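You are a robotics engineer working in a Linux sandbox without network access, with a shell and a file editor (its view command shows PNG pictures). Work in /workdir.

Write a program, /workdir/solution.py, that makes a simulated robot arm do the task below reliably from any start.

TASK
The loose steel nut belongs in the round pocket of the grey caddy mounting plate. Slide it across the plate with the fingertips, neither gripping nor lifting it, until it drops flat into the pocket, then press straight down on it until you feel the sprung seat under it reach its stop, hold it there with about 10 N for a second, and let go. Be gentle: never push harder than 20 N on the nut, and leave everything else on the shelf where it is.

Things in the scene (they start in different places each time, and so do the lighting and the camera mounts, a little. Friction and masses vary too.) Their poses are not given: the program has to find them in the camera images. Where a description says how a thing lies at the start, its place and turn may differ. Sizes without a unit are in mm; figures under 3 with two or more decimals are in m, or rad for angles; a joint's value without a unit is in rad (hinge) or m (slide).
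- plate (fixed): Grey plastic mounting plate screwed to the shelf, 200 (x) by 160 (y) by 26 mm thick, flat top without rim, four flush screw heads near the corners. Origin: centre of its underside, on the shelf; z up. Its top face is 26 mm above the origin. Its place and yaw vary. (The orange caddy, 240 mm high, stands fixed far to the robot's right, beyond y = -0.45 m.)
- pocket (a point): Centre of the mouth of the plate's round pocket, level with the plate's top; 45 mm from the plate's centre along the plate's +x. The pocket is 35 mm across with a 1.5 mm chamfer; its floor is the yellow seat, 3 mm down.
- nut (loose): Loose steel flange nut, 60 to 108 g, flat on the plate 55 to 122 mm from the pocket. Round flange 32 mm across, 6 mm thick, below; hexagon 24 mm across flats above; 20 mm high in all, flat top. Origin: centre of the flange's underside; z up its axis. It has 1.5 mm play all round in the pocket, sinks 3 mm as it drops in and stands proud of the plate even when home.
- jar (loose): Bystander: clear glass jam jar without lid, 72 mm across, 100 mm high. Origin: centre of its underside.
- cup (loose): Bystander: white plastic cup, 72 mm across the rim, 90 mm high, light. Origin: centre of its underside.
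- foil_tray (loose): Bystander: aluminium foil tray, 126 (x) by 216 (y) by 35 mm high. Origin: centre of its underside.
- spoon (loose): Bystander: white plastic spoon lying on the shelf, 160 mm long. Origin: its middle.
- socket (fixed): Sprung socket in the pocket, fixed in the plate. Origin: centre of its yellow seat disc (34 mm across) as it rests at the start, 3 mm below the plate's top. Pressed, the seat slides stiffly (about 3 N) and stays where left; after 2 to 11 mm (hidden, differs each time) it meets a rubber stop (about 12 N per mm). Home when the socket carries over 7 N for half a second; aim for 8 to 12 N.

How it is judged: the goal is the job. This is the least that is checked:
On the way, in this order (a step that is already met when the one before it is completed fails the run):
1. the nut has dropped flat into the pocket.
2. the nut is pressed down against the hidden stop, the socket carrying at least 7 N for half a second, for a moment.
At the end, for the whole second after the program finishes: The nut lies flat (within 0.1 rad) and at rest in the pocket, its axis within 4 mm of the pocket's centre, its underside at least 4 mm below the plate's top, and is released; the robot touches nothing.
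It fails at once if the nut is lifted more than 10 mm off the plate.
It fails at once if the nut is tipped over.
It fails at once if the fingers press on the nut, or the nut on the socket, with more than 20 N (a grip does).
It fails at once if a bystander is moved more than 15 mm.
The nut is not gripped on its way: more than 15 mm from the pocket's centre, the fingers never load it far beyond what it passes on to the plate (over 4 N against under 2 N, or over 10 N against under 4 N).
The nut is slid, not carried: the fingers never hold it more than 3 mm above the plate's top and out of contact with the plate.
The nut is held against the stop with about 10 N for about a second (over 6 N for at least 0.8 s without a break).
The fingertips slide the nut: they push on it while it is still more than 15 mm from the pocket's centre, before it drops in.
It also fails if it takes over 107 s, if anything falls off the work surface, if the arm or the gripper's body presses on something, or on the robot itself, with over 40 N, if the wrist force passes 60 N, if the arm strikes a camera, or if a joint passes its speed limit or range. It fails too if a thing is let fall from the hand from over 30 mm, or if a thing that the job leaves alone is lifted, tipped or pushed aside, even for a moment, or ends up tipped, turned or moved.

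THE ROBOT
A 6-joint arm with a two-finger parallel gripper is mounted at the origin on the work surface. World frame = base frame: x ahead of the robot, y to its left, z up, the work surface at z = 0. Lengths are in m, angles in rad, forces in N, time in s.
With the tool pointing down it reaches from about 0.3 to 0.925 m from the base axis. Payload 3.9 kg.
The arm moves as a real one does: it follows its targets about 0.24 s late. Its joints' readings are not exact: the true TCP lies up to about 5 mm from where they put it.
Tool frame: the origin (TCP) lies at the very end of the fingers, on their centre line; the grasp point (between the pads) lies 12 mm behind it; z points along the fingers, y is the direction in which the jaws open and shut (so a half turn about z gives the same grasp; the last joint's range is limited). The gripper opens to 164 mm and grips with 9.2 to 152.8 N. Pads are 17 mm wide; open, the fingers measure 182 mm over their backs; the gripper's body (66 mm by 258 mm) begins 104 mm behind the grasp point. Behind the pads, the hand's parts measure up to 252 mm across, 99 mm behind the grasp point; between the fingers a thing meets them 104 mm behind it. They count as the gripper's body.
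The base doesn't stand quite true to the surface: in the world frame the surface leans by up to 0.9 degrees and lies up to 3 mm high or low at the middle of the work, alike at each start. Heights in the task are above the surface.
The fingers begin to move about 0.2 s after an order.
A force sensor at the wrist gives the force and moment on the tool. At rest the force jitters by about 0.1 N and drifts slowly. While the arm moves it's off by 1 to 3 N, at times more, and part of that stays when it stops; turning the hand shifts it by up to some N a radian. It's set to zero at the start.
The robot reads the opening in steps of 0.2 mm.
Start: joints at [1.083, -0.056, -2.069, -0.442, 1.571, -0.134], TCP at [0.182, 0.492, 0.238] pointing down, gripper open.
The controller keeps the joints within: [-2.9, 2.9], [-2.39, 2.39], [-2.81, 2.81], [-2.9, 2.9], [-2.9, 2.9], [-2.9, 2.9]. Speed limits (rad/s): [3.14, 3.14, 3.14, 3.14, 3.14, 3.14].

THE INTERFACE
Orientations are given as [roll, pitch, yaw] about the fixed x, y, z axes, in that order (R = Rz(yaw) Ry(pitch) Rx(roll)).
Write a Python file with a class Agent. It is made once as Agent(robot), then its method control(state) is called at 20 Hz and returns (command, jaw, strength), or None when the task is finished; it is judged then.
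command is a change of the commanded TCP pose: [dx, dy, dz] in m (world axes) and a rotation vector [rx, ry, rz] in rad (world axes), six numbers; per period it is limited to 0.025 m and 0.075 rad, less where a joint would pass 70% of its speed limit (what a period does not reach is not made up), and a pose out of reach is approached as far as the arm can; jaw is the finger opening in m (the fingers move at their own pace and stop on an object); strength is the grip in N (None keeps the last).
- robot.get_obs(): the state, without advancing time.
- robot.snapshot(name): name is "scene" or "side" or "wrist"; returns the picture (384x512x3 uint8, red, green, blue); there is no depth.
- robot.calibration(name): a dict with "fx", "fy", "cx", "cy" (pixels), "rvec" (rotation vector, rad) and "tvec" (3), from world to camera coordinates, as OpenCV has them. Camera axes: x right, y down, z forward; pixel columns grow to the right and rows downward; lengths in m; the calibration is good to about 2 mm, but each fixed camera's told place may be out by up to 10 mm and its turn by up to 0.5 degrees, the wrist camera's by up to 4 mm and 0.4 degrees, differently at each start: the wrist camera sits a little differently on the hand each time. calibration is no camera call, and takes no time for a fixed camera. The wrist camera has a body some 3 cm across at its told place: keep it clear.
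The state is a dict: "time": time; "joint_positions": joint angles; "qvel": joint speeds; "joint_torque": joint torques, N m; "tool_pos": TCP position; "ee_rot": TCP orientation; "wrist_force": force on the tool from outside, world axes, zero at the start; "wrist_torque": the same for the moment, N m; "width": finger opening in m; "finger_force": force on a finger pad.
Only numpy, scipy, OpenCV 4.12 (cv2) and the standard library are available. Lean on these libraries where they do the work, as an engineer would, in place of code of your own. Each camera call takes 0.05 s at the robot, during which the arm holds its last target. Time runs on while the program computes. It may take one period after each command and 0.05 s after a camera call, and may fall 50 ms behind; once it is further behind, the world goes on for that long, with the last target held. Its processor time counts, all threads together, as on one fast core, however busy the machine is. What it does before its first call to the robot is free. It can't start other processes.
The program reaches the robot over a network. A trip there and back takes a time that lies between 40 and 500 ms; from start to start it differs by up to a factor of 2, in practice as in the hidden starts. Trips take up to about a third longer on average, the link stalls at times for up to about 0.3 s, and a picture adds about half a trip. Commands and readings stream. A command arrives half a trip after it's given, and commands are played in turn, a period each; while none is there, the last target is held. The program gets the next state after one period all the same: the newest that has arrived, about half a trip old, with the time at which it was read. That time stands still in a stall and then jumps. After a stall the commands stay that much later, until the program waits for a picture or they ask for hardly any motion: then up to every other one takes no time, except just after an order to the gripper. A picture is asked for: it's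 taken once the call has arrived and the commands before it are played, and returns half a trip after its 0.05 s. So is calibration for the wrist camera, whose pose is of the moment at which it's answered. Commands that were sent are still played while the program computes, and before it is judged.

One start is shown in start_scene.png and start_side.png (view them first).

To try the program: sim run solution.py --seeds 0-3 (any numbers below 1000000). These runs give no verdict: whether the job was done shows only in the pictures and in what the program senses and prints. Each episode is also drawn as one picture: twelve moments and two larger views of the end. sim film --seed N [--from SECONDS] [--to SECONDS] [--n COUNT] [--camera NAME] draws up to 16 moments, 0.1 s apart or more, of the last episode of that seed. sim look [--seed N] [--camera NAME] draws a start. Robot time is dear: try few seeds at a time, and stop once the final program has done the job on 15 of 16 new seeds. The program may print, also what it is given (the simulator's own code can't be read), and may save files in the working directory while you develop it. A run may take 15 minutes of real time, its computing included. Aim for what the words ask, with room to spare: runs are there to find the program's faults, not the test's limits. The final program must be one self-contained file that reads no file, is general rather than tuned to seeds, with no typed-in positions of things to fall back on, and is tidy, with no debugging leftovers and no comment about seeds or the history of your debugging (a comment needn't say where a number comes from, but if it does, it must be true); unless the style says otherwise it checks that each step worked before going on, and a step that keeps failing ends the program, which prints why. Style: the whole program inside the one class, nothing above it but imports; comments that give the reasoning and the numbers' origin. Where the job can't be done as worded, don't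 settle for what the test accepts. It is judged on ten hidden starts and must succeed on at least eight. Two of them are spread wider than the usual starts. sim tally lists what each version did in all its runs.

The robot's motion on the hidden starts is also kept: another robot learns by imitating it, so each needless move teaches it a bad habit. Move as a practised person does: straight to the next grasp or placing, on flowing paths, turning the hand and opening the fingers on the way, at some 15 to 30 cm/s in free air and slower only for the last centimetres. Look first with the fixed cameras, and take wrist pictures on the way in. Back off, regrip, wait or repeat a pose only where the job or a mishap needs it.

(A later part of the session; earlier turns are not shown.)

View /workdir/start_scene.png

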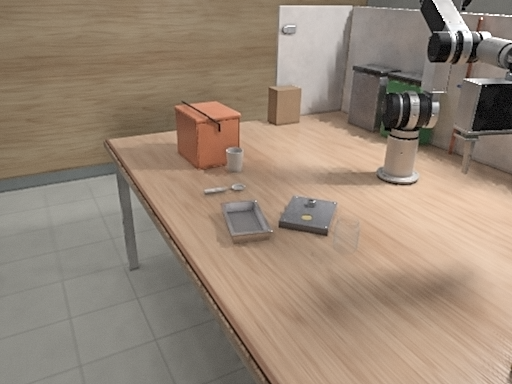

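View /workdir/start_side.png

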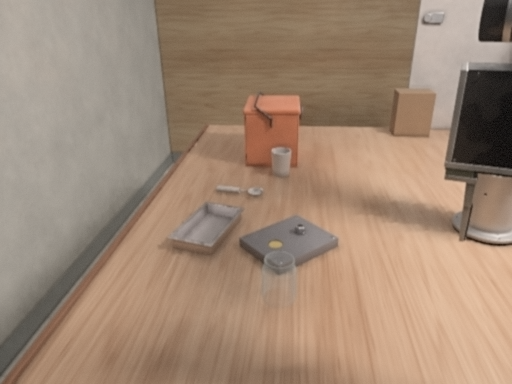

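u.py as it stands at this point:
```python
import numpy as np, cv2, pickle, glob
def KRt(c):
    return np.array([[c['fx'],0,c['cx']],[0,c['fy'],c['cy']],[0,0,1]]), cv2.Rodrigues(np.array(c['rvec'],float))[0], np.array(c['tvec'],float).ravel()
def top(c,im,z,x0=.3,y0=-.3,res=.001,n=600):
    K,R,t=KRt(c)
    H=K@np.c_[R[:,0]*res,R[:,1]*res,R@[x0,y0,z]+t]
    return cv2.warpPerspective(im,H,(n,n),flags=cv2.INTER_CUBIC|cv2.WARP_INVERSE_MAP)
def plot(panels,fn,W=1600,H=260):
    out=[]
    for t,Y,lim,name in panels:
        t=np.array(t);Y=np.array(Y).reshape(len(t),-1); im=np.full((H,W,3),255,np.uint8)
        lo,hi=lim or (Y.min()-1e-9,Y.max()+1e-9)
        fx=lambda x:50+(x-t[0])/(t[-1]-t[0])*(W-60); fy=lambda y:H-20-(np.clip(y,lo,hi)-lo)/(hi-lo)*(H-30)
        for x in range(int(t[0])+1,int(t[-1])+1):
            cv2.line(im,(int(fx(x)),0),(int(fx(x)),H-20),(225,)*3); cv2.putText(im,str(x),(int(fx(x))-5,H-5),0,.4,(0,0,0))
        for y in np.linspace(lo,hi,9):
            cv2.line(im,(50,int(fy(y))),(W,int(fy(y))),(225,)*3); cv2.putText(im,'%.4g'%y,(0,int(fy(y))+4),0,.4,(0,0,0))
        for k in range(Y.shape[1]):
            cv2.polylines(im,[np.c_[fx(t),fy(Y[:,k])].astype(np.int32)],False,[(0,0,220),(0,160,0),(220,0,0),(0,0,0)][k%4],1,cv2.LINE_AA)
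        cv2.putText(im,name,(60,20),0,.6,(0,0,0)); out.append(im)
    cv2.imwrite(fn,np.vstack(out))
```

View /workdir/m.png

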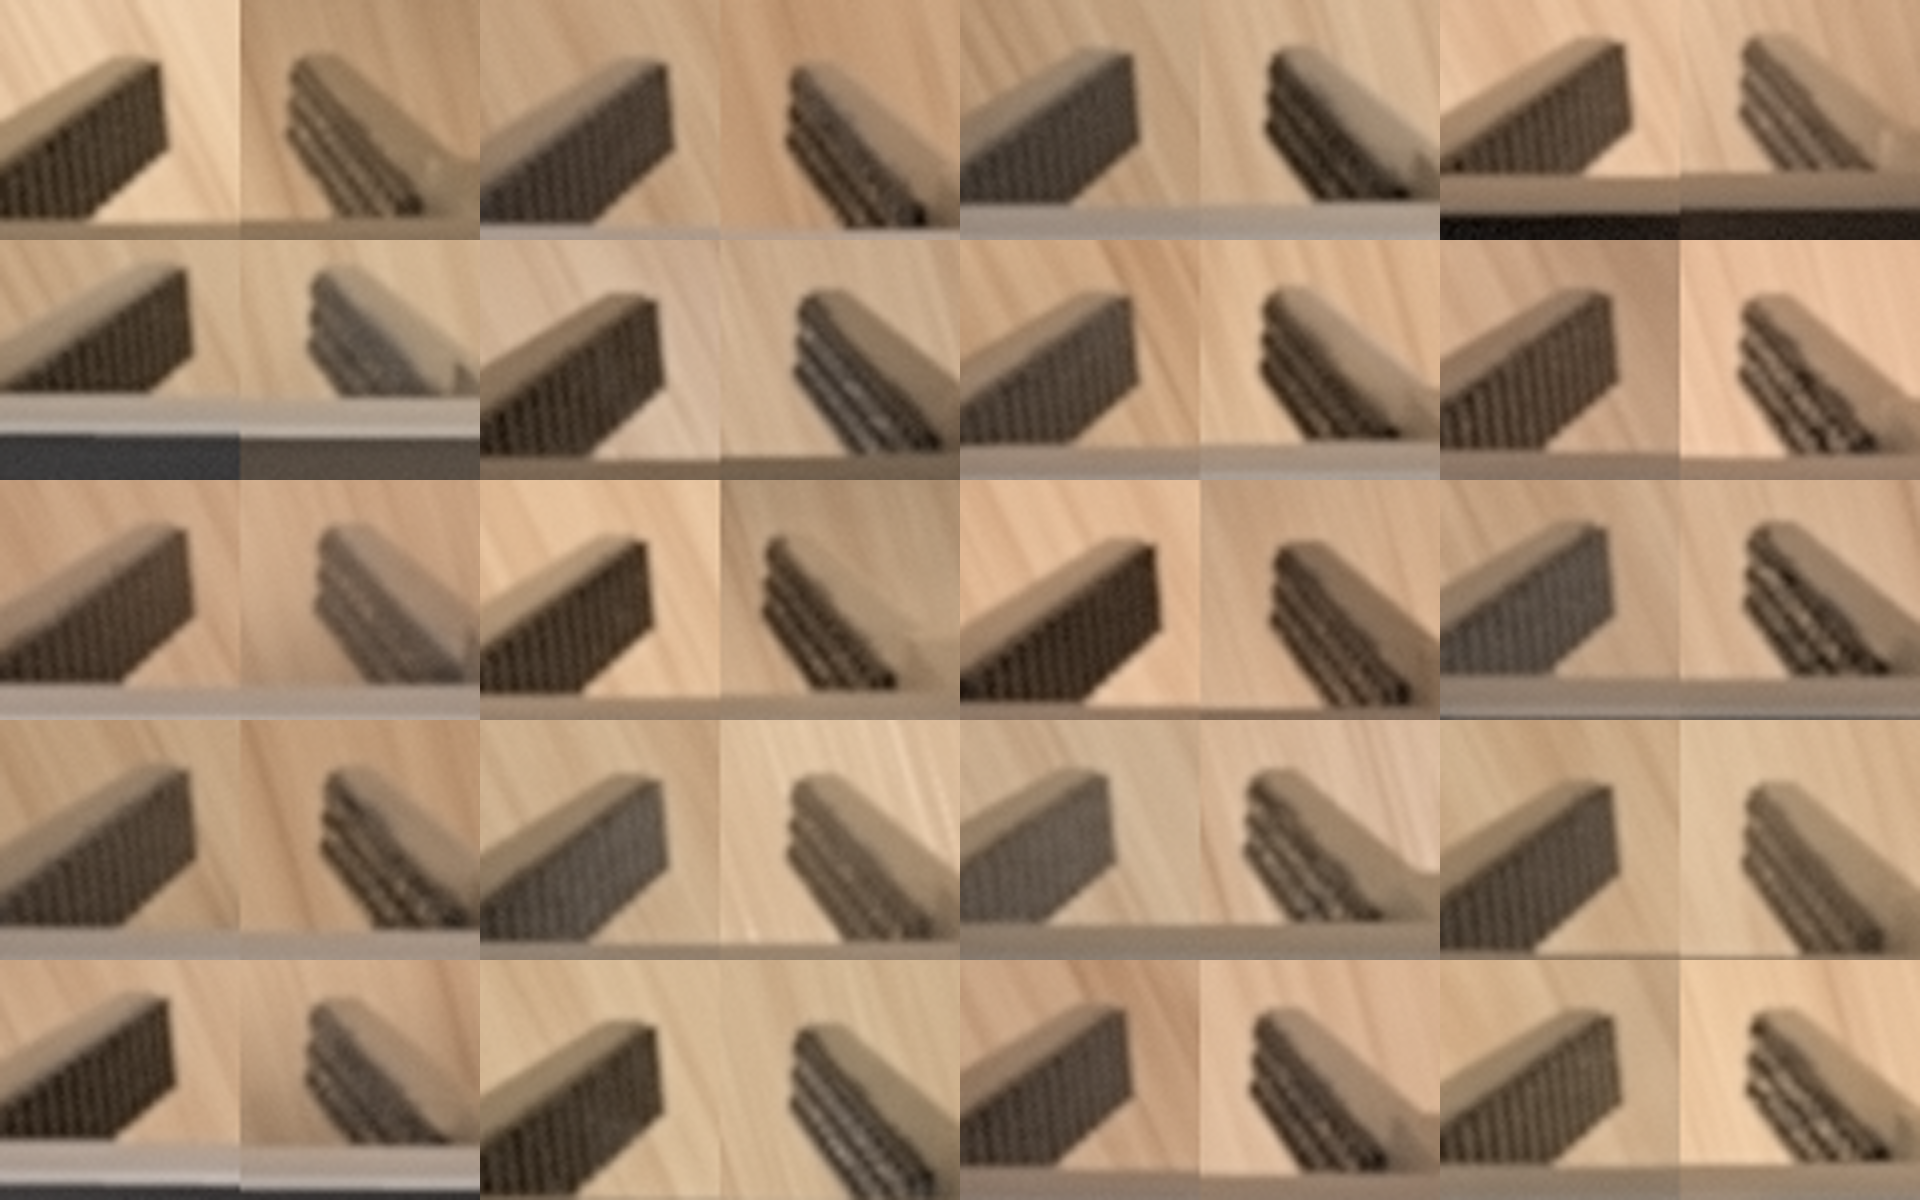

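```bash
cd /workdir; cat > v.py <<'E'
from u import *
from scipy.spatial.transform import Rotation as Ro
from scipy.optimize import least_squares
from scipy.ndimage import gaussian_filter1d
def proj(cam,P):
    K,R,t=cam; q=(P@R.T+t)@K.T; return q[...,:2]/q[...,2:]
def samp(im,q): return cv2.remap(im,q[...,0].astype('f4'),q[...,1].astype('f4'),cv2.INTER_LINEAR,borderMode=cv2.BORDER_REPLICATE)
def edges(im,p,o,reach):
    n=o-p; n/=np.linalg.norm(n,axis=1,keepdims=True)
    s=np.arange(-reach-2,reach+2.01,.25)
    g=gaussian_filter1d(samp(im,p[:,None]+s[None,:,None]*n[:,None]),3,axis=1,order=1)*4
    k=g[:,8:-8].argmax(1)+8; i=np.arange(len(p)); a,b,c=g[i,k-1],g[i,k],g[i,k+1]
    off=s[k]+.25*np.clip(.5*(a-c)/np.minimum(a-2*b+c,-1e-9),-1,1)
    return p+off[:,None]*n,n,b
L,P=pickle.load(open('d/p1.pk','rb'))
c0,_,o0=P[0]; K,Rc,tc=KRt(c0); Rt=Ro.from_euler('xyz',o0['ee_rot']).as_matrix()
Rh=Rc@Rt; th=Rc@o0['tool_pos']+tc
def pads(im,hw=.007,tap=0.):
    g=im.astype('f4').mean(2)
    pts=[];nr=[]
    for s in (-1,1):
        for x in np.linspace(-.005,.005,12): pts.append((x,s*.082,0)); nr.append((0,0,1))
        for d in np.linspace(.003,.02,12): pts.append((-hw-tap*d,s*.082,-d)); nr.append((-1,0,0))
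    pts=np.array(pts);nr=np.array(nr,float)
    tan=np.gradient(proj((K,Rh,th),pts).reshape(4,12,2),axis=1).reshape(-1,2); n=tan[:,::-1]*[1,-1]; n/=np.linalg.norm(n,axis=1,keepdims=True)
    p=proj((K,Rh,th),pts); n*=np.sign(((proj((K,Rh,th),pts+1e-3*nr)-p)*n).sum(1))[:,None]
    S=np.mgrid[-12:13,-12:13].reshape(2,-1).T
    sc=(samp(g,p+S[:,None]+1.5*n)-samp(g,p+S[:,None]-1.5*n)).mean(1); sh=S[sc.argmax()]
    x=np.r_[sh*th[2]/K[0,0],0,0]
    m=lambda x:proj((K,Ro.from_rotvec([0,0,x[3]]).as_matrix()@Rh,th+x[:3]),pts)
    for reach in (3,1.5):
        p=m(x); q,_,b=edges(g,p,p+n,reach)
        r=least_squares(lambda x:((m(x)-q)*n).sum(1),x,loss='soft_l1',f_scale=.5,x_scale=1e-3); x=r.x
    return x,r.fun,b
def plate(cam,im,x,ch,k1=0):
    pts=[];nr=[]
    for s in (-1,1):
        for u in np.linspace(-.094,.094,48): pts.append((u,s*.08,0)); nr.append((0,s,0))
        for u in np.linspace(-.074,.074,38): pts.append((s*.1,u,0)); nr.append((s,0,0))
    pts=np.array(pts)-[.045,0,0];nr=np.array(nr,float)
    m=lambda x,p:proj(cam,Ro.from_euler('zyx',x[3:]).apply(p)+x[:3])
    for reach in (10,4,2):
        p=m(x,pts); q,n,b=edges(ch,p,m(x,pts+1e-3*nr),reach)
        ok=(p[:,0]>4)&(p[:,0]<507)&(p[:,1]>4)&(p[:,1]<np.where(abs(p[:,0]-222)<50,210,240))&(b>2)
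        r=least_squares(lambda x:((m(x,pts)-q)*n).sum(1)[ok],x,loss='cauchy',f_scale=.5,x_scale=[1e-3]*3+[.01]*3); x=r.x
    return x,r.fun,q[ok]
if __name__=='__main__':
    np.set_printoptions(precision=2,suppress=True,linewidth=170)
    print(-Rh.T@th)
    A=[];RS=[]
    for s in range(1,21):
        x,r,b=pads(cv2.imread(f'w/wrist_{s}.png')); d=Rh.T@x[:3]; A.append(np.r_[d*1e3,np.degrees(x[3])]); RS.append(r); print(s,A[-1],r.std().round(2),np.percentile(b,10).round())
    print(np.mean(A,0),np.std(A,0)); print(np.mean(RS,0).reshape(4,12))
    x,r,b=pads(P[0][1]); print(Rh.T@x[:3]*1e3)
    Rh2=Ro.from_rotvec([0,0,x[3]]).as_matrix()@Rh; th2=th+x[:3]
    for c,im,o in P[1:]:
        Rt=Ro.from_euler('xyz',o['ee_rot']).as_matrix(); cam=(K,Rh2@Rt.T,th2-Rh2@Rt.T@o['tool_pos'])
        f=im.astype('f4'); ch=f[...,0]-f[...,2]
        x,r,q=plate(cam,im,np.array([.62,.018,.026,.15,0,0]),ch)
        print(x[:3]*1e3,np.degrees(x[3:]),len(r),np.median(abs(r)).round(2))
        if o is P[1][2] or o is P[6][2]: print(r)
E
python3 v.py
```

```text
[ 0.08  0.02 -0.23]
1 [-1.4  -3.02 -3.34 -0.49] 0.2 20.0
2 [-2.63  0.7  -1.88 -0.09] 0.15 27.0
3 [ 0.24 -0.34 -4.65 -0.4 ] 0.13 29.0
4 [ 1.02 -0.19  0.29 -0.57] 0.12 26.0
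5 [ 3.16  0.76 -1.15 -0.09] 0.27 28.0
6 [-0.11  0.96 -5.34 -0.4 ] 0.19 28.0
7 [-0.4  -0.98 -3.74 -0.48] 0.15 28.0
8 [-0.67 -1.1  -3.58 -0.11] 0.24 28.0
9 [ 0.41  1.55 -3.39 -0.26] 0.16 18.0
10 [-1.93 -3.02 -0.99 -0.46] 0.17 27.0
11 [-2.84  1.62 -1.18 -0.15] 0.15 29.0
12 [ 1.49 -0.8  -5.31 -0.35] 0.14 25.0
13 [ 0.46  2.26 -4.13 -0.28] 0.12 23.0
14 [-1.47  0.48 -3.26 -0.32] 0.17 27.0
15 [ 0.18 -4.   -5.34 -0.34] 0.15 25.0
16 [-2.17 -0.63 -4.51 -0.19] 0.13 27.0
17 [ 2.53 -0.75 -4.83 -0.12] 0.09 19.0
18 [-2.    0.36 -5.35 -0.18] 0.14 28.0
19 [-0.21 -2.3  -2.7  -0.04] 0.17 28.0
20 [ 0.07 -0.13 -4.5  -0.47] 0.21 27.0
[-0.31 -0.43 -3.44 -0.29] [1.59 1.62 1.64 0.16]
[[ 0.05  0.04  0.03  0.01 -0.01 -0.01 -0.02  0.   -0.   -0.02 -0.03 -0.05]
 [ 0.    0.03 -0.01 -0.01  0.02 -0.02  0.01 -0.02 -0.04  0.   -0.    0.1 ]
 [-0.27  0.08  0.41  0.2  -0.16 -0.28 -0.06  0.34  0.29 -0.07 -0.23 -0.09]
 [ 0.04  0.03  0.01 -0.03 -0.04  0.01  0.   -0.02  0.   -0.04  0.02  0.04]]
[ 0.21 -0.33 -4.62]
[615.03  15.7   24.22] [10.6  -0.15  0.94] 141 0.11
[-0.19  0.03 -0.28  0.36  0.02 -0.11 -0.34 -0.04 -0.41  0.06  0.11  0.16  0.15  0.39 -0.38 -0.17  0.02  0.2   0.06  0.07 -0.15 -0.07  0.41  0.05 -0.06  0.02 -0.08 -0.39
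 -0.57 -0.51  0.03 -0.34  0.02  0.27  0.07  0.05 -0.3  -0.14 -0.23 -0.16  0.26 -0.27  0.05  0.35  0.04 -0.11 -0.14 -0.1   0.34  0.28  0.18 -0.04  0.07 -0.04  0.31  0.18
 -0.11 -0.08  0.08 -0.27  0.04  0.01  0.11  0.4  -0.19 -0.06  0.08  0.46  0.16 -0.11 -0.02  0.03 -0.09  0.15 -0.22  0.05 -0.18 -0.22 -0.32 -0.25 -0.12  0.   -0.18 -0.12
  0.09  0.14  0.12 -0.24 -0.3  -0.25  0.02  0.22  0.14 -0.24 -0.   -0.05  0.09  0.26  0.   -0.   -0.13  0.06  0.07 -0.15  0.04  0.14 -0.13  0.12 -0.08 -0.07  0.06  0.15
  0.12  0.08 -0.09 -0.19  0.1   0.05  0.04 -0.06 -0.02 -0.09  0.06  0.13  0.11  0.29  0.14  0.07  0.04 -0.13  0.14 -0.02  0.02 -0.04  0.04 -0.   -0.06  0.09  0.01  0.05
  0.  ]
[615.07  15.82  23.78] [10.66 -0.08  0.85] 114 0.12
[615.17  15.77  23.51] [10.68  0.08  0.9 ] 90 0.09
[615.27  15.94  23.45] [10.67  0.05  0.65] 86 0.11
[615.43  16.03  23.25] [10.69  0.2   0.57] 88 0.12
[615.53  16.11  23.53] [10.61  0.23  0.76] 96 0.08
[ 0.22  0.04  0.06 -0.02  0.02  0.1   0.19  0.2  -0.18  0.04  0.02  0.1  -0.12 -0.05 -0.15  0.09 -0.03 -0.02  0.01 -0.    0.04 -0.26 -0.2  -0.24  0.08 -0.27 -0.07  0.13
 -0.48 -0.29  0.02  0.16 -0.19  0.11 -0.19  0.   -0.12 -0.13  0.49  0.21  0.3   0.39 -0.   -0.13  0.07  0.1  -0.05 -0.08  0.2   0.15 -0.09 -0.17  0.09  0.04 -0.13 -0.14
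 -0.08  0.06  0.17  0.02 -0.02 -0.03  0.02  0.02 -0.13  0.04 -0.08 -0.05  0.08  0.03 -0.06 -0.03 -0.18 -0.09  0.04 -0.    0.14  0.13  0.21  0.11  0.01  0.14 -0.06  0.09
 -0.08  0.01 -0.12 -0.03  0.09 -0.2  -0.03  0.03 -0.03  0.02  0.   -0.02]
[615.62  16.2   23.45] [10.59  0.25  0.8 ] 98 0.1
```

```bash
cd /workdir; cat > solution.py <<'E'
import cv2
import numpy as np
from scipy.interpolate import CubicSpline
from scipy.ndimage import gaussian_filter1d
from scipy.optimize import least_squares
from scipy.spatial.transform import Rotation


class Agent:
    """Slides the nut into the pocket and presses it home.

    The hand points down with its jaws a little open, so that the front edges of the two
    fingertips form a cradle that centres the round flange without gripping it. The hand's
    +x side leads: the wrist camera sits there and sees fingers, nut and pocket at once.
    The arm is stiff and its readings come late, so the slide is steered by sight and only
    the press by force. The job is a generator that yields one pose per control period.
    Units are m, rad, N and s; a camera is a tuple (K, R, t), world to camera.
    """

    class Failure(Exception):
        """A step did not work and the job cannot go on."""

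    PERIOD = 0.05
    UP = np.array([0.0, 0.0, 1.0])

    # Sizes from the task description.
    PLATE_TOP = 0.026
    PLATE_HALF = np.array([0.100, 0.080])
    POCKET_X = 0.045
    SEAT_RADIUS, SEAT_DEPTH = 0.017, 0.003
    FLANGE_RADIUS, NUT_HEIGHT = 0.016, 0.020
    PAD_HALF_WIDTH = 0.0085
    STOP_STIFFNESS = 12e3
    # Measured: the dark bore in the nut's top (wrist pictures), the arm (a touch on the plate).
    BORE_RADIUS = 0.007
    ARM_STIFFNESS = 30e3

    # A 16 mm gap meets the flange 30 degrees to either side: enough to steer, too blunt to wedge.
    PUSH_JAW = 0.016
    CRADLE = PAD_HALF_WIDTH + np.sqrt(FLANGE_RADIUS ** 2 - (PUSH_JAW / 2) ** 2)
    PUSH_HEIGHT = 0.003     # half the flange: 3 mm to spare from both plate and hexagon
    PRESS_JAW = 0.004       # both tips well inside the nut's top, not touching each other
    LOOK_HEIGHT = 0.100     # over the plate: clears the 100 mm jar and shows the whole plate
    AIM_DISTANCE = 0.039    # as near as the nut gets with the 38 mm mouth still in full view
    PRESS_FORCE = 9.7       # the nut's own weight adds 0.6 to 1.1 N on the socket
    TRIES = 3

    def __init__(self, robot):
        self.robot = robot
        self.state = robot.get_obs()
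        self.target = np.array(self.state["tool_pos"], float)
        self.attitude = Rotation.from_euler("xyz", self.state["ee_rot"])
        self.yaw = float(self.state["ee_rot"][2])
        self.jaw = float(self.state["width"])
        self.job = self.do_job()

    def control(self, state):
        self.state = state
        try:
            target, self.yaw = next(self.job)
        except StopIteration:
            return None
        except self.Failure as why:
            print("Stopped:", why)
            return None
        attitude = Rotation.from_euler("xyz", [np.pi, 0.0, self.yaw])
        command = np.r_[target - self.target, (attitude * self.attitude.inv()).as_rotvec()]
        self.target, self.attitude = np.array(target), attitude
        return command, self.jaw, 10.0

    # ------------------------------------------------------------------ the job

    def do_job(self):
        self.survey()
        self.calibrate_wrist()
        self.jaw = self.PUSH_JAW
        yield from self.inspect()
        for attempt in range(self.TRIES):
            if attempt:
                yield from self.rise()
                self.jaw = self.PUSH_JAW
                yield from self.inspect()
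            if (yield from self.slide()) and (yield from self.press()):
                print("The nut is home.")
                return
        yield from self.rise()
        raise self.Failure(f"the nut did not go home in {self.TRIES} tries")

    def inspect(self):
        """Go to above the start of the push and measure plate, pocket and nut from there."""
        for attempt in range(self.TRIES):
            # Should a picture be unreadable, another height changes glare and cover.
            height = self.LOOK_HEIGHT + 0.03 * attempt
            yield from self.glide([self.behind_nut() + height * self.UP], 0.28, self.push_yaw())
            if (yield from self.look(nut_within=0.15)):
                return
        raise self.Failure("the wrist camera cannot make out the plate and the nut")

    def slide(self):
        """Push the nut into the pocket. True if it is then seen to lie there."""
        heading = self.heading()
        yield from self.glide([self.behind_nut() + 0.03 * self.UP, self.behind_nut()],
                              0.15, self.push_yaw(), ease=0.5)
        cradle = self.CRADLE * heading
        if self.nut_distance() > self.AIM_DISTANCE:
            self.nut = self.on_plate(self.pocket - self.AIM_DISTANCE * heading)
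            if not (yield from self.push([self.nut - cradle], 0.07)):
                return False
            # With nut and pocket in one picture, the errors of arm and camera mount drop out.
            if not (yield from self.look(nut_within=0.005)):
                print("The nut is not in front of the fingers.")
                return False
            cradle = self.nut - self.state["tool_pos"]
        if not (yield from self.push([self.pocket - cradle], 0.03, ease=0.8)):
            return False
        self.nut = self.pocket - self.SEAT_DEPTH * self.UP
        seen = yield from self.look(nut_within=0.012, seat_hidden=True)
        # The nut has 1.5 mm of play; the rest is allowance for the measurement.
        if not seen or self.nut_distance() > 0.0022:
            print("The nut has not dropped into the pocket.")
            return False
        return True

    def push(self, points, speed, ease=0.5):
        """Move the fingertips along the plate. False if they meet more than a sliding nut."""
        rest = np.array(self.state["wrist_force"])
        path = [self.on_plate(point, self.PUSH_HEIGHT) for point in points]
        for pose in self.glide(path, speed, ease=ease):
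            # Sliding takes under 1 N and the moving sensor errs by up to 3 N.
            if np.linalg.norm(self.state["wrist_force"] - rest) > 6.0:
                print("The push is blocked.")
                return False
            yield pose
        return True

    def press(self):
        """Press the nut to the stop, hold it and let go. True if it went all the way."""
        top = self.on_plate(self.nut, self.NUT_HEIGHT - self.SEAT_DEPTH)
        back = -np.array([np.cos(self.yaw), np.sin(self.yaw), 0.0])
        # One arc up, over the hexagon and down to 3 mm above the top; the jaws close on its crest.
        arc = [top + 0.025 * back + 0.002 * self.UP, top + 0.012 * back + 0.014 * self.UP,
               top + 0.001 * back + 0.010 * self.UP, top + 0.003 * self.UP]
        for pose in self.glide(arc, 0.07):
            if pose[0][2] > top[2]:
                self.jaw = self.PRESS_JAW
            yield pose

        zeros, touched, held_since = [self.state["wrist_force"]], None, None
        deadline = self.state["time"] + 25.0
        while True:
            now, height = self.state["time"], self.state["tool_pos"][2]
            if touched is None and height > top[2] + 0.0015:
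                zeros.append(self.state["wrist_force"])
            force = (self.state["wrist_force"] - np.median(zeros[-10:], axis=0))
            if touched is None and force[2] > 1.8 and height < top[2] + 0.004:
                touched = height
            if not 8.5 < force[2] < 12.0:
                held_since = None
            elif held_since is None:
                held_since = now
            # The order to let go takes 0.3 s or more to act, which makes up the second.
            held = held_since is not None and now - held_since >= 0.75
            if held or now > deadline or height < top[2] - 0.015 or np.linalg.norm(force) > 17.0:
                break
            # Aim at the depth that would give the wanted force if the stop began at the last
            # reading. However late the readings are, the force then cannot overshoot.
            lead = ((self.PRESS_FORCE - force[2]) / self.STOP_STIFFNESS
                    + self.PRESS_FORCE / self.ARM_STIFFNESS)
            step = np.clip(height - lead - self.target[2], -0.004 * self.PERIOD, 0.0)
            if force[2] > 11.5:
                step = 0.0003 * self.PERIOD
            yield self.target + step * self.UP, self.yaw

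        yield from self.rise(0.04)
        # The seat travels 2 mm at least; a nut caught on the rim would not have yielded.
        if not held or touched is None or touched - height < 0.0015 or height > top[2] - 0.001:
            print("The press did not end on the seat's stop.")
            return False
        yield from self.hold(0.3)
        if self.state["tool_pos"][2] < height + 0.005:
            raise self.Failure("the fingers have not come off the nut")
        return True

    # ------------------------------------------------------------------ geometry and motion

    def on_plate(self, point, height=0.0):
        """The point moved vertically to a height above the plate's (leaning) top."""
        normal = self.plate_axes[:, 2]
        return point + self.UP * ((self.pocket - point) @ normal / normal[2] + height)

    def nut_distance(self):
        return np.linalg.norm((self.pocket - self.nut)[:2])

    def heading(self):
        return np.r_[(self.pocket - self.nut)[:2], 0.0] / self.nut_distance()

    def behind_nut(self):
        """Where the fingertips come down: 8 mm short of the nut."""
        return self.on_plate(self.nut - (self.CRADLE + 0.008) * self.heading(), self.PUSH_HEIGHT)

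    def push_yaw(self):
        """The hand's yaw for the push. The last joint stands at bearing minus yaw and ends at
        2.9 rad; the cradle still holds the nut with the 0.3 rad that this may leave over."""
        heading, start = self.heading(), self.behind_nut()
        bearing = np.arctan2(start[1], start[0])
        turn = np.angle(complex(*heading[:2]) * np.exp(-1j * bearing))
        return bearing + np.clip(turn, -2.83, 2.83)

    def glide(self, points, speed, yaw=None, ease=0.6):
        """Follow a smooth curve through the points, easing in and out, turning on the way."""
        knots = np.vstack([self.target, *points])
        along = np.r_[0.0, np.cumsum(np.linalg.norm(np.diff(knots, axis=0), axis=1) + 1e-9)]
        curve = CubicSpline(along / along[-1], knots, bc_type="natural")
        first_yaw, turn = self.yaw, 0.0 if yaw is None else yaw - self.yaw
        # 1.2 rad/s stays inside the controller's 0.075 rad per period.
        steps = int(max(along[-1] / speed, abs(turn) / 1.2) / self.PERIOD) + 1
        pace = np.convolve(np.ones(steps), np.hanning(round(ease / self.PERIOD)))
        for share in np.cumsum(pace[1:-1]) / pace.sum():
            yield curve(share), first_yaw + share * turn

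    def rise(self, height=0.06):
        yield from self.glide([self.target + height * self.UP], 0.15)

    def hold(self, seconds):
        for _ in range(round(seconds / self.PERIOD)):
            yield self.target, self.yaw

    # ------------------------------------------------------------------ looking

    def survey(self):
        """Find pocket, plate and nut to a centimetre or so with the fixed cameras."""
        views = []
        for name in ("side", "scene"):
            camera, picture = self.told_camera(name), self.robot.snapshot(name)
            # The window covers the arm's reach ahead of its base.
            score, seat = self.find_seat(camera, picture, np.array([0.6, 0.0, self.PLATE_TOP]), 0.45)
            if seat is not None:
                views.append((score, seat, camera, picture))
        if not views:
            raise self.Failure("neither fixed camera sees the yellow seat")
        # Two cameras that are each 10 mm and 0.5 degrees out agree to within 60 mm.
        best = max(views, key=lambda view: view[0])
        views = [view for view in views if np.linalg.norm(view[1] - best[1]) < 0.06]
        self.pocket = np.mean([view[1] for view in views], axis=0)
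        # Centring each view on its own seat takes out the cameras' disagreement.
        tops = [self.top_view(camera, picture, seat, 0.18, 0.002) for _, seat, camera, picture in views]
        grid = self.grid(0.18, 0.002)
        yaw = self.plate_yaw(np.mean(tops, axis=0), grid)
        self.plate_axes = Rotation.from_euler("z", yaw).as_matrix()
        # The nut is the patch of the plate that differs most from the plate's even grey.
        plate, odd = self.inside_plate(grid, yaw, 0.010), 0.0
        plate &= np.linalg.norm(grid, axis=2) > 0.028
        for top in tops:
            grey = top.mean(axis=2)
            odd = odd + np.minimum(np.abs(grey / np.median(grey[plate]) - 1), 0.5) * plate
        odd = cv2.filter2D(odd, -1, self.ring(0, self.FLANGE_RADIUS, 0.002))
        self.nut = self.pocket + np.r_[grid.reshape(-1, 2)[odd.argmax()], 0.0]

    def calibrate_wrist(self):
        """Place the wrist camera on the hand by fitting the outline of the open fingers' pads."""
        K, R, t = self.told_camera("wrist")
        picture = self.robot.snapshot("wrist").mean(axis=2).astype(np.float32)
        hand_R = R @ Rotation.from_euler("xyz", self.state["ee_rot"]).as_matrix()
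        hand_t = R @ self.state["tool_pos"] + t
        # Each pad's tip edge and rear edge, dark against the shelf. Averaged over 20 camera
        # mounts, the outlines show 1.2 mm outside the gap, and the rear edges 0.4 mm off centre.
        points, along = [], []
        for side in (-1, 1):
            y, rear = side * (self.state["width"] / 2 + 0.0012), -self.PAD_HALF_WIDTH + side * 0.0004
            points += [(x, y, 0.0) for x in np.linspace(-0.005, 0.005, 12)]
            points += [(rear, y, -z) for z in np.linspace(0.003, 0.020, 12)]
            along += [(side, 0, 0)] * 12 + [(0, 0, side)] * 12
        points, along = np.array(points), np.array(along)

        def mount(x):
            return K, Rotation.from_euler("z", x[3]).as_matrix() @ hand_R, hand_t + x[:3]

        def outline(x):
            return self.project_edges(mount(x), points, along)

        # 4 mm and 0.4 degrees shift the outline by under 12 pixels.
        pixels, normals = outline(np.zeros(4))
        shifts = np.mgrid[-12:13, -12:13].reshape(2, -1).T
        moved = pixels + shifts[:, None]
        step = self.sample(picture, moved + 1.5 * normals) - self.sample(picture, moved - 1.5 * normals)
        guess = np.r_[shifts[step.mean(axis=1).argmax()] * hand_t[2] / K[0, 0], 0.0, 0.0]
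        x, matched = self.fit_edges(picture, outline, guess, (3, 2))
        if matched < 0.7 or np.linalg.norm(x[:3]) > 0.009:
            raise self.Failure("the wrist camera cannot make out the fingertips")
        self.mount = mount(x)

    def look(self, nut_within, seat_hidden=False):
        """Update plate, pocket and nut from a wrist picture. True if all were made out."""
        yield from self.hold(0.3)    # the arm follows 0.24 s late
        picture = self.robot.snapshot("wrist")
        self.state = self.robot.get_obs()
        K, R, t = self.mount
        R = R @ Rotation.from_euler("xyz", self.state["ee_rot"]).as_matrix().T
        camera = K, R, t - R @ self.state["tool_pos"]
        if not seat_hidden and not self.measure_plate(camera, picture):
            return False
        return self.measure_nut(camera, picture, nut_within)

    def measure_plate(self, camera, picture):
        """The plate's edges give its height and lean, the seat's rim the pocket's centre."""
        _, seat = self.find_seat(camera, picture, self.pocket, 0.08)
        if seat is None:
            return False
        # Red minus blue parts grey from wood and from yellow, in light and in shadow.
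        warmth = picture[..., 0].astype(np.float32) - picture[..., 2]
        corners = self.PLATE_HALF * [(1, 1), (-1, 1), (-1, -1), (1, -1)] - (self.POCKET_X, 0)
        corners = np.c_[corners, np.zeros(4)]
        sides = np.roll(corners, -1, axis=0) - corners
        points = (corners[:, None] + np.linspace(0.04, 0.96, 40)[:, None] * sides[:, None]).reshape(-1, 3)
        along = np.repeat(sides, 40, axis=0)

        def outline(x):
            axes = Rotation.from_euler("zyx", x[3:]).as_matrix()
            return self.project_edges(camera, points @ axes.T + x[:3], along @ axes.T)

        yaw = self.plate_yaw(self.top_view(camera, picture, seat, 0.18, 0.003), self.grid(0.18, 0.003))
        # The hand hides everything below the row of the fingertips.
        tip_row = self.project(self.mount, np.zeros(3))[1] - 12
        x, matched = self.fit_edges(warmth, outline, np.r_[seat, yaw, 0, 0], (14, 5, 2), tip_row)
        if matched < 0.6 or abs(x[2] - self.PLATE_TOP) > 0.015 or np.abs(x[4:]).max() > 0.04:
            return False
        axes = Rotation.from_euler("zyx", x[3:]).as_matrix()
        sunk = self.SEAT_DEPTH * axes[:, 2]
        seat, matched = self.fit_circle(-warmth, camera, x[:3] - sunk, self.SEAT_RADIUS)
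        if matched < 0.6:
            return False
        self.plate_axes, self.pocket = axes, seat + sunk
        return True

    def measure_nut(self, camera, picture, within):
        """Find the nut near its expected place by the dark bore in its brighter top."""
        if within > self.FLANGE_RADIUS:
            self.nut = self.on_plate(self.nut)
        top, pitch = self.nut + self.NUT_HEIGHT * self.UP, 0.0007
        grid = self.grid(within + 0.015, pitch)
        view = np.log(self.top_view(camera, picture, top, within + 0.015, pitch).mean(axis=2) + 10)
        # The least contrast of four quarters counts, so that a shadow's edge does not.
        bore = cv2.filter2D(view, -1, self.ring(0, self.BORE_RADIUS - 0.001, pitch))
        face = self.ring(self.BORE_RADIUS + 0.001, 0.011, pitch)
        face[:len(face) // 2], face[:, :len(face) // 2] = 0, 0
        face /= face.sum()
        score = np.min([cv2.filter2D(view, -1, np.rot90(face, k).copy()) for k in range(4)], axis=0) - bore
        yaw = np.arctan2(self.plate_axes[1, 0], self.plate_axes[0, 0])
        allowed = self.inside_plate(grid + (top - self.pocket)[:2], yaw, 0.005)
        allowed &= np.linalg.norm(grid, axis=2) < within
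        score[~allowed] = -1
        guess = top + np.r_[grid.reshape(-1, 2)[score.argmax()], 0.0]
        grey = picture.mean(axis=2).astype(np.float32)
        centre, matched = self.fit_circle(grey, camera, guess, self.BORE_RADIUS)
        if score.max() < 0.05 or matched < 0.6:
            return False
        self.nut = centre - self.NUT_HEIGHT * self.UP
        return True

    def find_seat(self, camera, picture, centre, half):
        """Score and place of the yellow disc on grey within a square window (None if absent)."""
        pitch = 0.002
        view = self.top_view(camera, picture, centre, half, pitch)
        red, green, blue = np.moveaxis(view / (view.sum(axis=2, keepdims=True) + 30), 2, 0)
        disc, around = self.ring(0, 0.013, pitch), self.ring(0.022, 0.032, pitch)
        # Wood is warm too, but only the seat has its green nearer to its red than to its blue.
        score = (cv2.filter2D(green - blue + 2 * (2 * green - red - blue), -1, disc)
                 - 2 * cv2.filter2D(np.abs(red - blue) + np.abs(green - blue), -1, around))
        seat = centre + np.r_[self.grid(half, pitch).reshape(-1, 2)[score.argmax()], 0.0]
        return score.max(), seat if score.max() > 0.04 else None

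    def plate_yaw(self, view, grid):
        """The turn about the pocket at which the plate's outline covers the most grey."""
        warmth = (view[..., 0] - view[..., 2]) / (view.sum(axis=2) + 30)
        # Grey scores up to +1 and wood -1; what lies outside the picture has no say.
        grey = np.clip((0.05 - warmth) / 0.04, -1, 1) * (view.sum(axis=2) > 0)
        grey, grid = grey[::2, ::2], grid[::2, ::2]
        return max(np.radians(np.arange(-180, 180, 2)),
                   key=lambda yaw: grey[self.inside_plate(grid, yaw)].sum())

    def inside_plate(self, offsets, yaw, margin=0.0):
        """Which of the offsets from the pocket lie on a plate of that yaw."""
        x, y, c, s = offsets[..., 0], offsets[..., 1], np.cos(yaw), np.sin(yaw)
        return ((np.abs(c * x + s * y + self.POCKET_X) < self.PLATE_HALF[0] - margin)
                & (np.abs(c * y - s * x) < self.PLATE_HALF[1] - margin))

    # ------------------------------------------------------------------ image tools

    def fit_circle(self, image, camera, centre, radius):
        """Centre of a level disc that is darker than its surround, and the share of rim found."""
        angle = np.linspace(0, 2 * np.pi, 48, endpoint=False)
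        spokes = np.c_[np.cos(angle), np.sin(angle), 0 * angle]

        def outline(x):
            rim = centre + (x[0], x[1], 0) + (radius + x[2]) * spokes
            return self.project_edges(camera, rim, np.cross(self.UP, spokes))

        x, matched = self.fit_edges(image, outline, np.zeros(3), (3, 2))
        return centre + (x[0], x[1], 0), matched if abs(x[2]) < 0.001 else 0.0

    def fit_edges(self, image, outline, x, reaches, last_row=380):
        """Fit x so that outline(x) = (pixels, normals) lies on the image's dark-to-bright edges.

        Each round searches the given number of pixels along the normals. Also returns the
        share of the visible points that end within a pixel of an edge.
        """
        for reach in reaches:
            pixels, normals = outline(x)
            shown = np.all((pixels > 4) & (pixels < (image.shape[1] - 5, last_row)), axis=1)
            if shown.sum() < 24:
                return x, 0.0
            pixels, normals = pixels[shown], normals[shown]
            offsets = np.arange(-reach - 2, reach + 2.01, 0.1)
            profiles = self.sample(image, pixels[:, None] + offsets[:, None] * normals[:, None])
            slopes = gaussian_filter1d(profiles, 7.5, axis=1, order=1)[:, 20:-20]
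            edges = pixels + offsets[20:-20][slopes.argmax(axis=1), None] * normals
            fit = least_squares(lambda x: ((outline(x)[0][shown] - edges) * normals).sum(axis=1),
                                x, loss="soft_l1" if reach > 2 else "cauchy", f_scale=0.5,
                                x_scale="jac", ftol=1e-4, max_nfev=20)
            x = fit.x
        return x, np.mean(np.abs(fit.fun) < 1.0)

    def told_camera(self, name):
        told = self.robot.calibration(name)
        K = np.array([[told["fx"], 0, told["cx"]], [0, told["fy"], told["cy"]], [0, 0, 1]])
        return K, Rotation.from_rotvec(np.ravel(told["rvec"])).as_matrix(), np.ravel(told["tvec"])

    @staticmethod
    def project(camera, points):
        K, R, t = camera
        rays = (points @ R.T + t) @ K.T
        return rays[..., :2] / rays[..., 2:]

    def project_edges(self, camera, points, along):
        """Pixels of edge points and unit normals, to the right of the edge's direction."""
        pixels = self.project(camera, points)
        normals = (self.project(camera, points + 1e-4 * along) - pixels)[:, ::-1] * (-1, 1)
        return pixels, normals / np.linalg.norm(normals, axis=1, keepdims=True)

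    @staticmethod
    def sample(image, pixels):
        return cv2.remap(image, pixels.astype(np.float32), None, cv2.INTER_LINEAR,
                         borderMode=cv2.BORDER_REPLICATE)

    @staticmethod
    def grid(half, pitch):
        """The (x, y) offset of each pixel of a top view from its centre."""
        ticks = pitch * np.arange(-round(half / pitch), round(half / pitch) + 1)
        return np.dstack(np.meshgrid(ticks, ticks))

    @staticmethod
    def top_view(camera, picture, centre, half, pitch):
        """The picture laid onto the level plane through the centre."""
        (K, R, t), n = camera, round(half / pitch)
        corner = centre - (n * pitch, n * pitch, 0)
        homography = K @ np.c_[pitch * R[:, :2], R @ corner + t]
        return cv2.warpPerspective(picture, homography, (2 * n + 1, 2 * n + 1),
                                   flags=cv2.INTER_LINEAR | cv2.WARP_INVERSE_MAP).astype(np.float32)

    def ring(self, inner, outer, pitch):
        """A kernel that averages over a ring."""
        radius = np.linalg.norm(self.grid(outer, pitch), axis=2)
        kernel = ((radius >= inner) & (radius <= outer)).astype(np.float32)
        return kernel / kernel.sum()
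E
cat > off.py <<'E'
from u import *
import time, solution
from scipy.spatial.transform import Rotation as Ro
np.set_printoptions(precision=2,suppress=True,linewidth=170)
class Fake:
    def __init__(s,D): s.D=D; s.o=D['obs']
    def get_obs(s): return s.o
    def calibration(s,n): return s.D[n][0]
    def snapshot(s,n): return s.D[n][1]
class A(solution.Agent):
    def fit_edges(s,*a):
        x,m=super().fit_edges(*a); s.last=x
        if s.verb: print('     fit',x*1e3,round(m,2))
        return x,m
    def find_seat(s,*a):
        r=super().find_seat(*a)
        if s.verb: print('     seat',r[0].round(3),r[1] is not None and r[1]*1e3)
        return r
    verb=True
def run(g):
    try:
        while True: next(g)
    except StopIteration as e: return e.value
if __name__=='__main__':
  Ds=[pickle.load(open(f,'rb')) for f in sorted(glob.glob('d/p0*'))]
  for D in Ds:
    a=A(Fake(D)); t=time.process_time(); a.survey(); t1=time.process_time(); a.calibrate_wrist(); print(a.pocket*1e3,a.nut*1e3,a.plate_axes[:,0],t1-t,time.process_time()-t1)
  X=[]
  for s in range(1,21):
    D=dict(Ds[0]); D['wrist']=(D['wrist'][0],cv2.imread(f'w/wrist_{s}.png')[...,::-1]); a=A(Fake(D)); a.verb=False; a.calibrate_wrist(); X.append(a.last*1e3)
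  print(np.mean(X,0),np.std(X,0))
  L,P=pickle.load(open('d/p1.pk','rb')); D=dict(Ds[1]); r=Fake(D); a=A(r); a.survey(); a.calibrate_wrist()
  for c,im,o in P[1:]:
    D['wrist']=(c,im); r.o=o; t=time.process_time(); ok=run(a.look(.15)); R=Ro.from_euler('xyz',o['ee_rot']).as_matrix()
    print(ok,a.pocket*1e3,a.nut*1e3,R.T@(a.nut-o['tool_pos'])*1e3,time.process_time()-t)
E
python3 off.py
```

```text
     seat 0.043 [578.  36.  26.]
     seat 0.046 [576.  42.  26.]
     fit [ -7.17 -10.3    3.12  -6.49] 0.62
Traceback (most recent call last):
  File "/workdir/off.py", line 27, in <module>
    a=A(Fake(D)); t=time.process_time(); a.survey(); t1=time.process_time(); a.calibrate_wrist(); print(a.pocket*1e3,a.nut*1e3,a.plate_axes[:,0],t1-t,time.process_time()-t1)
                                                                             ~~~~~~~~~~~~~~~~~^^
  File "/workdir/solution.py", line 289, in calibrate_wrist
    raise self.Failure("the wrist camera cannot make out the fingertips")
solution.Agent.Failure: the wrist camera cannot make out the fingertips
```

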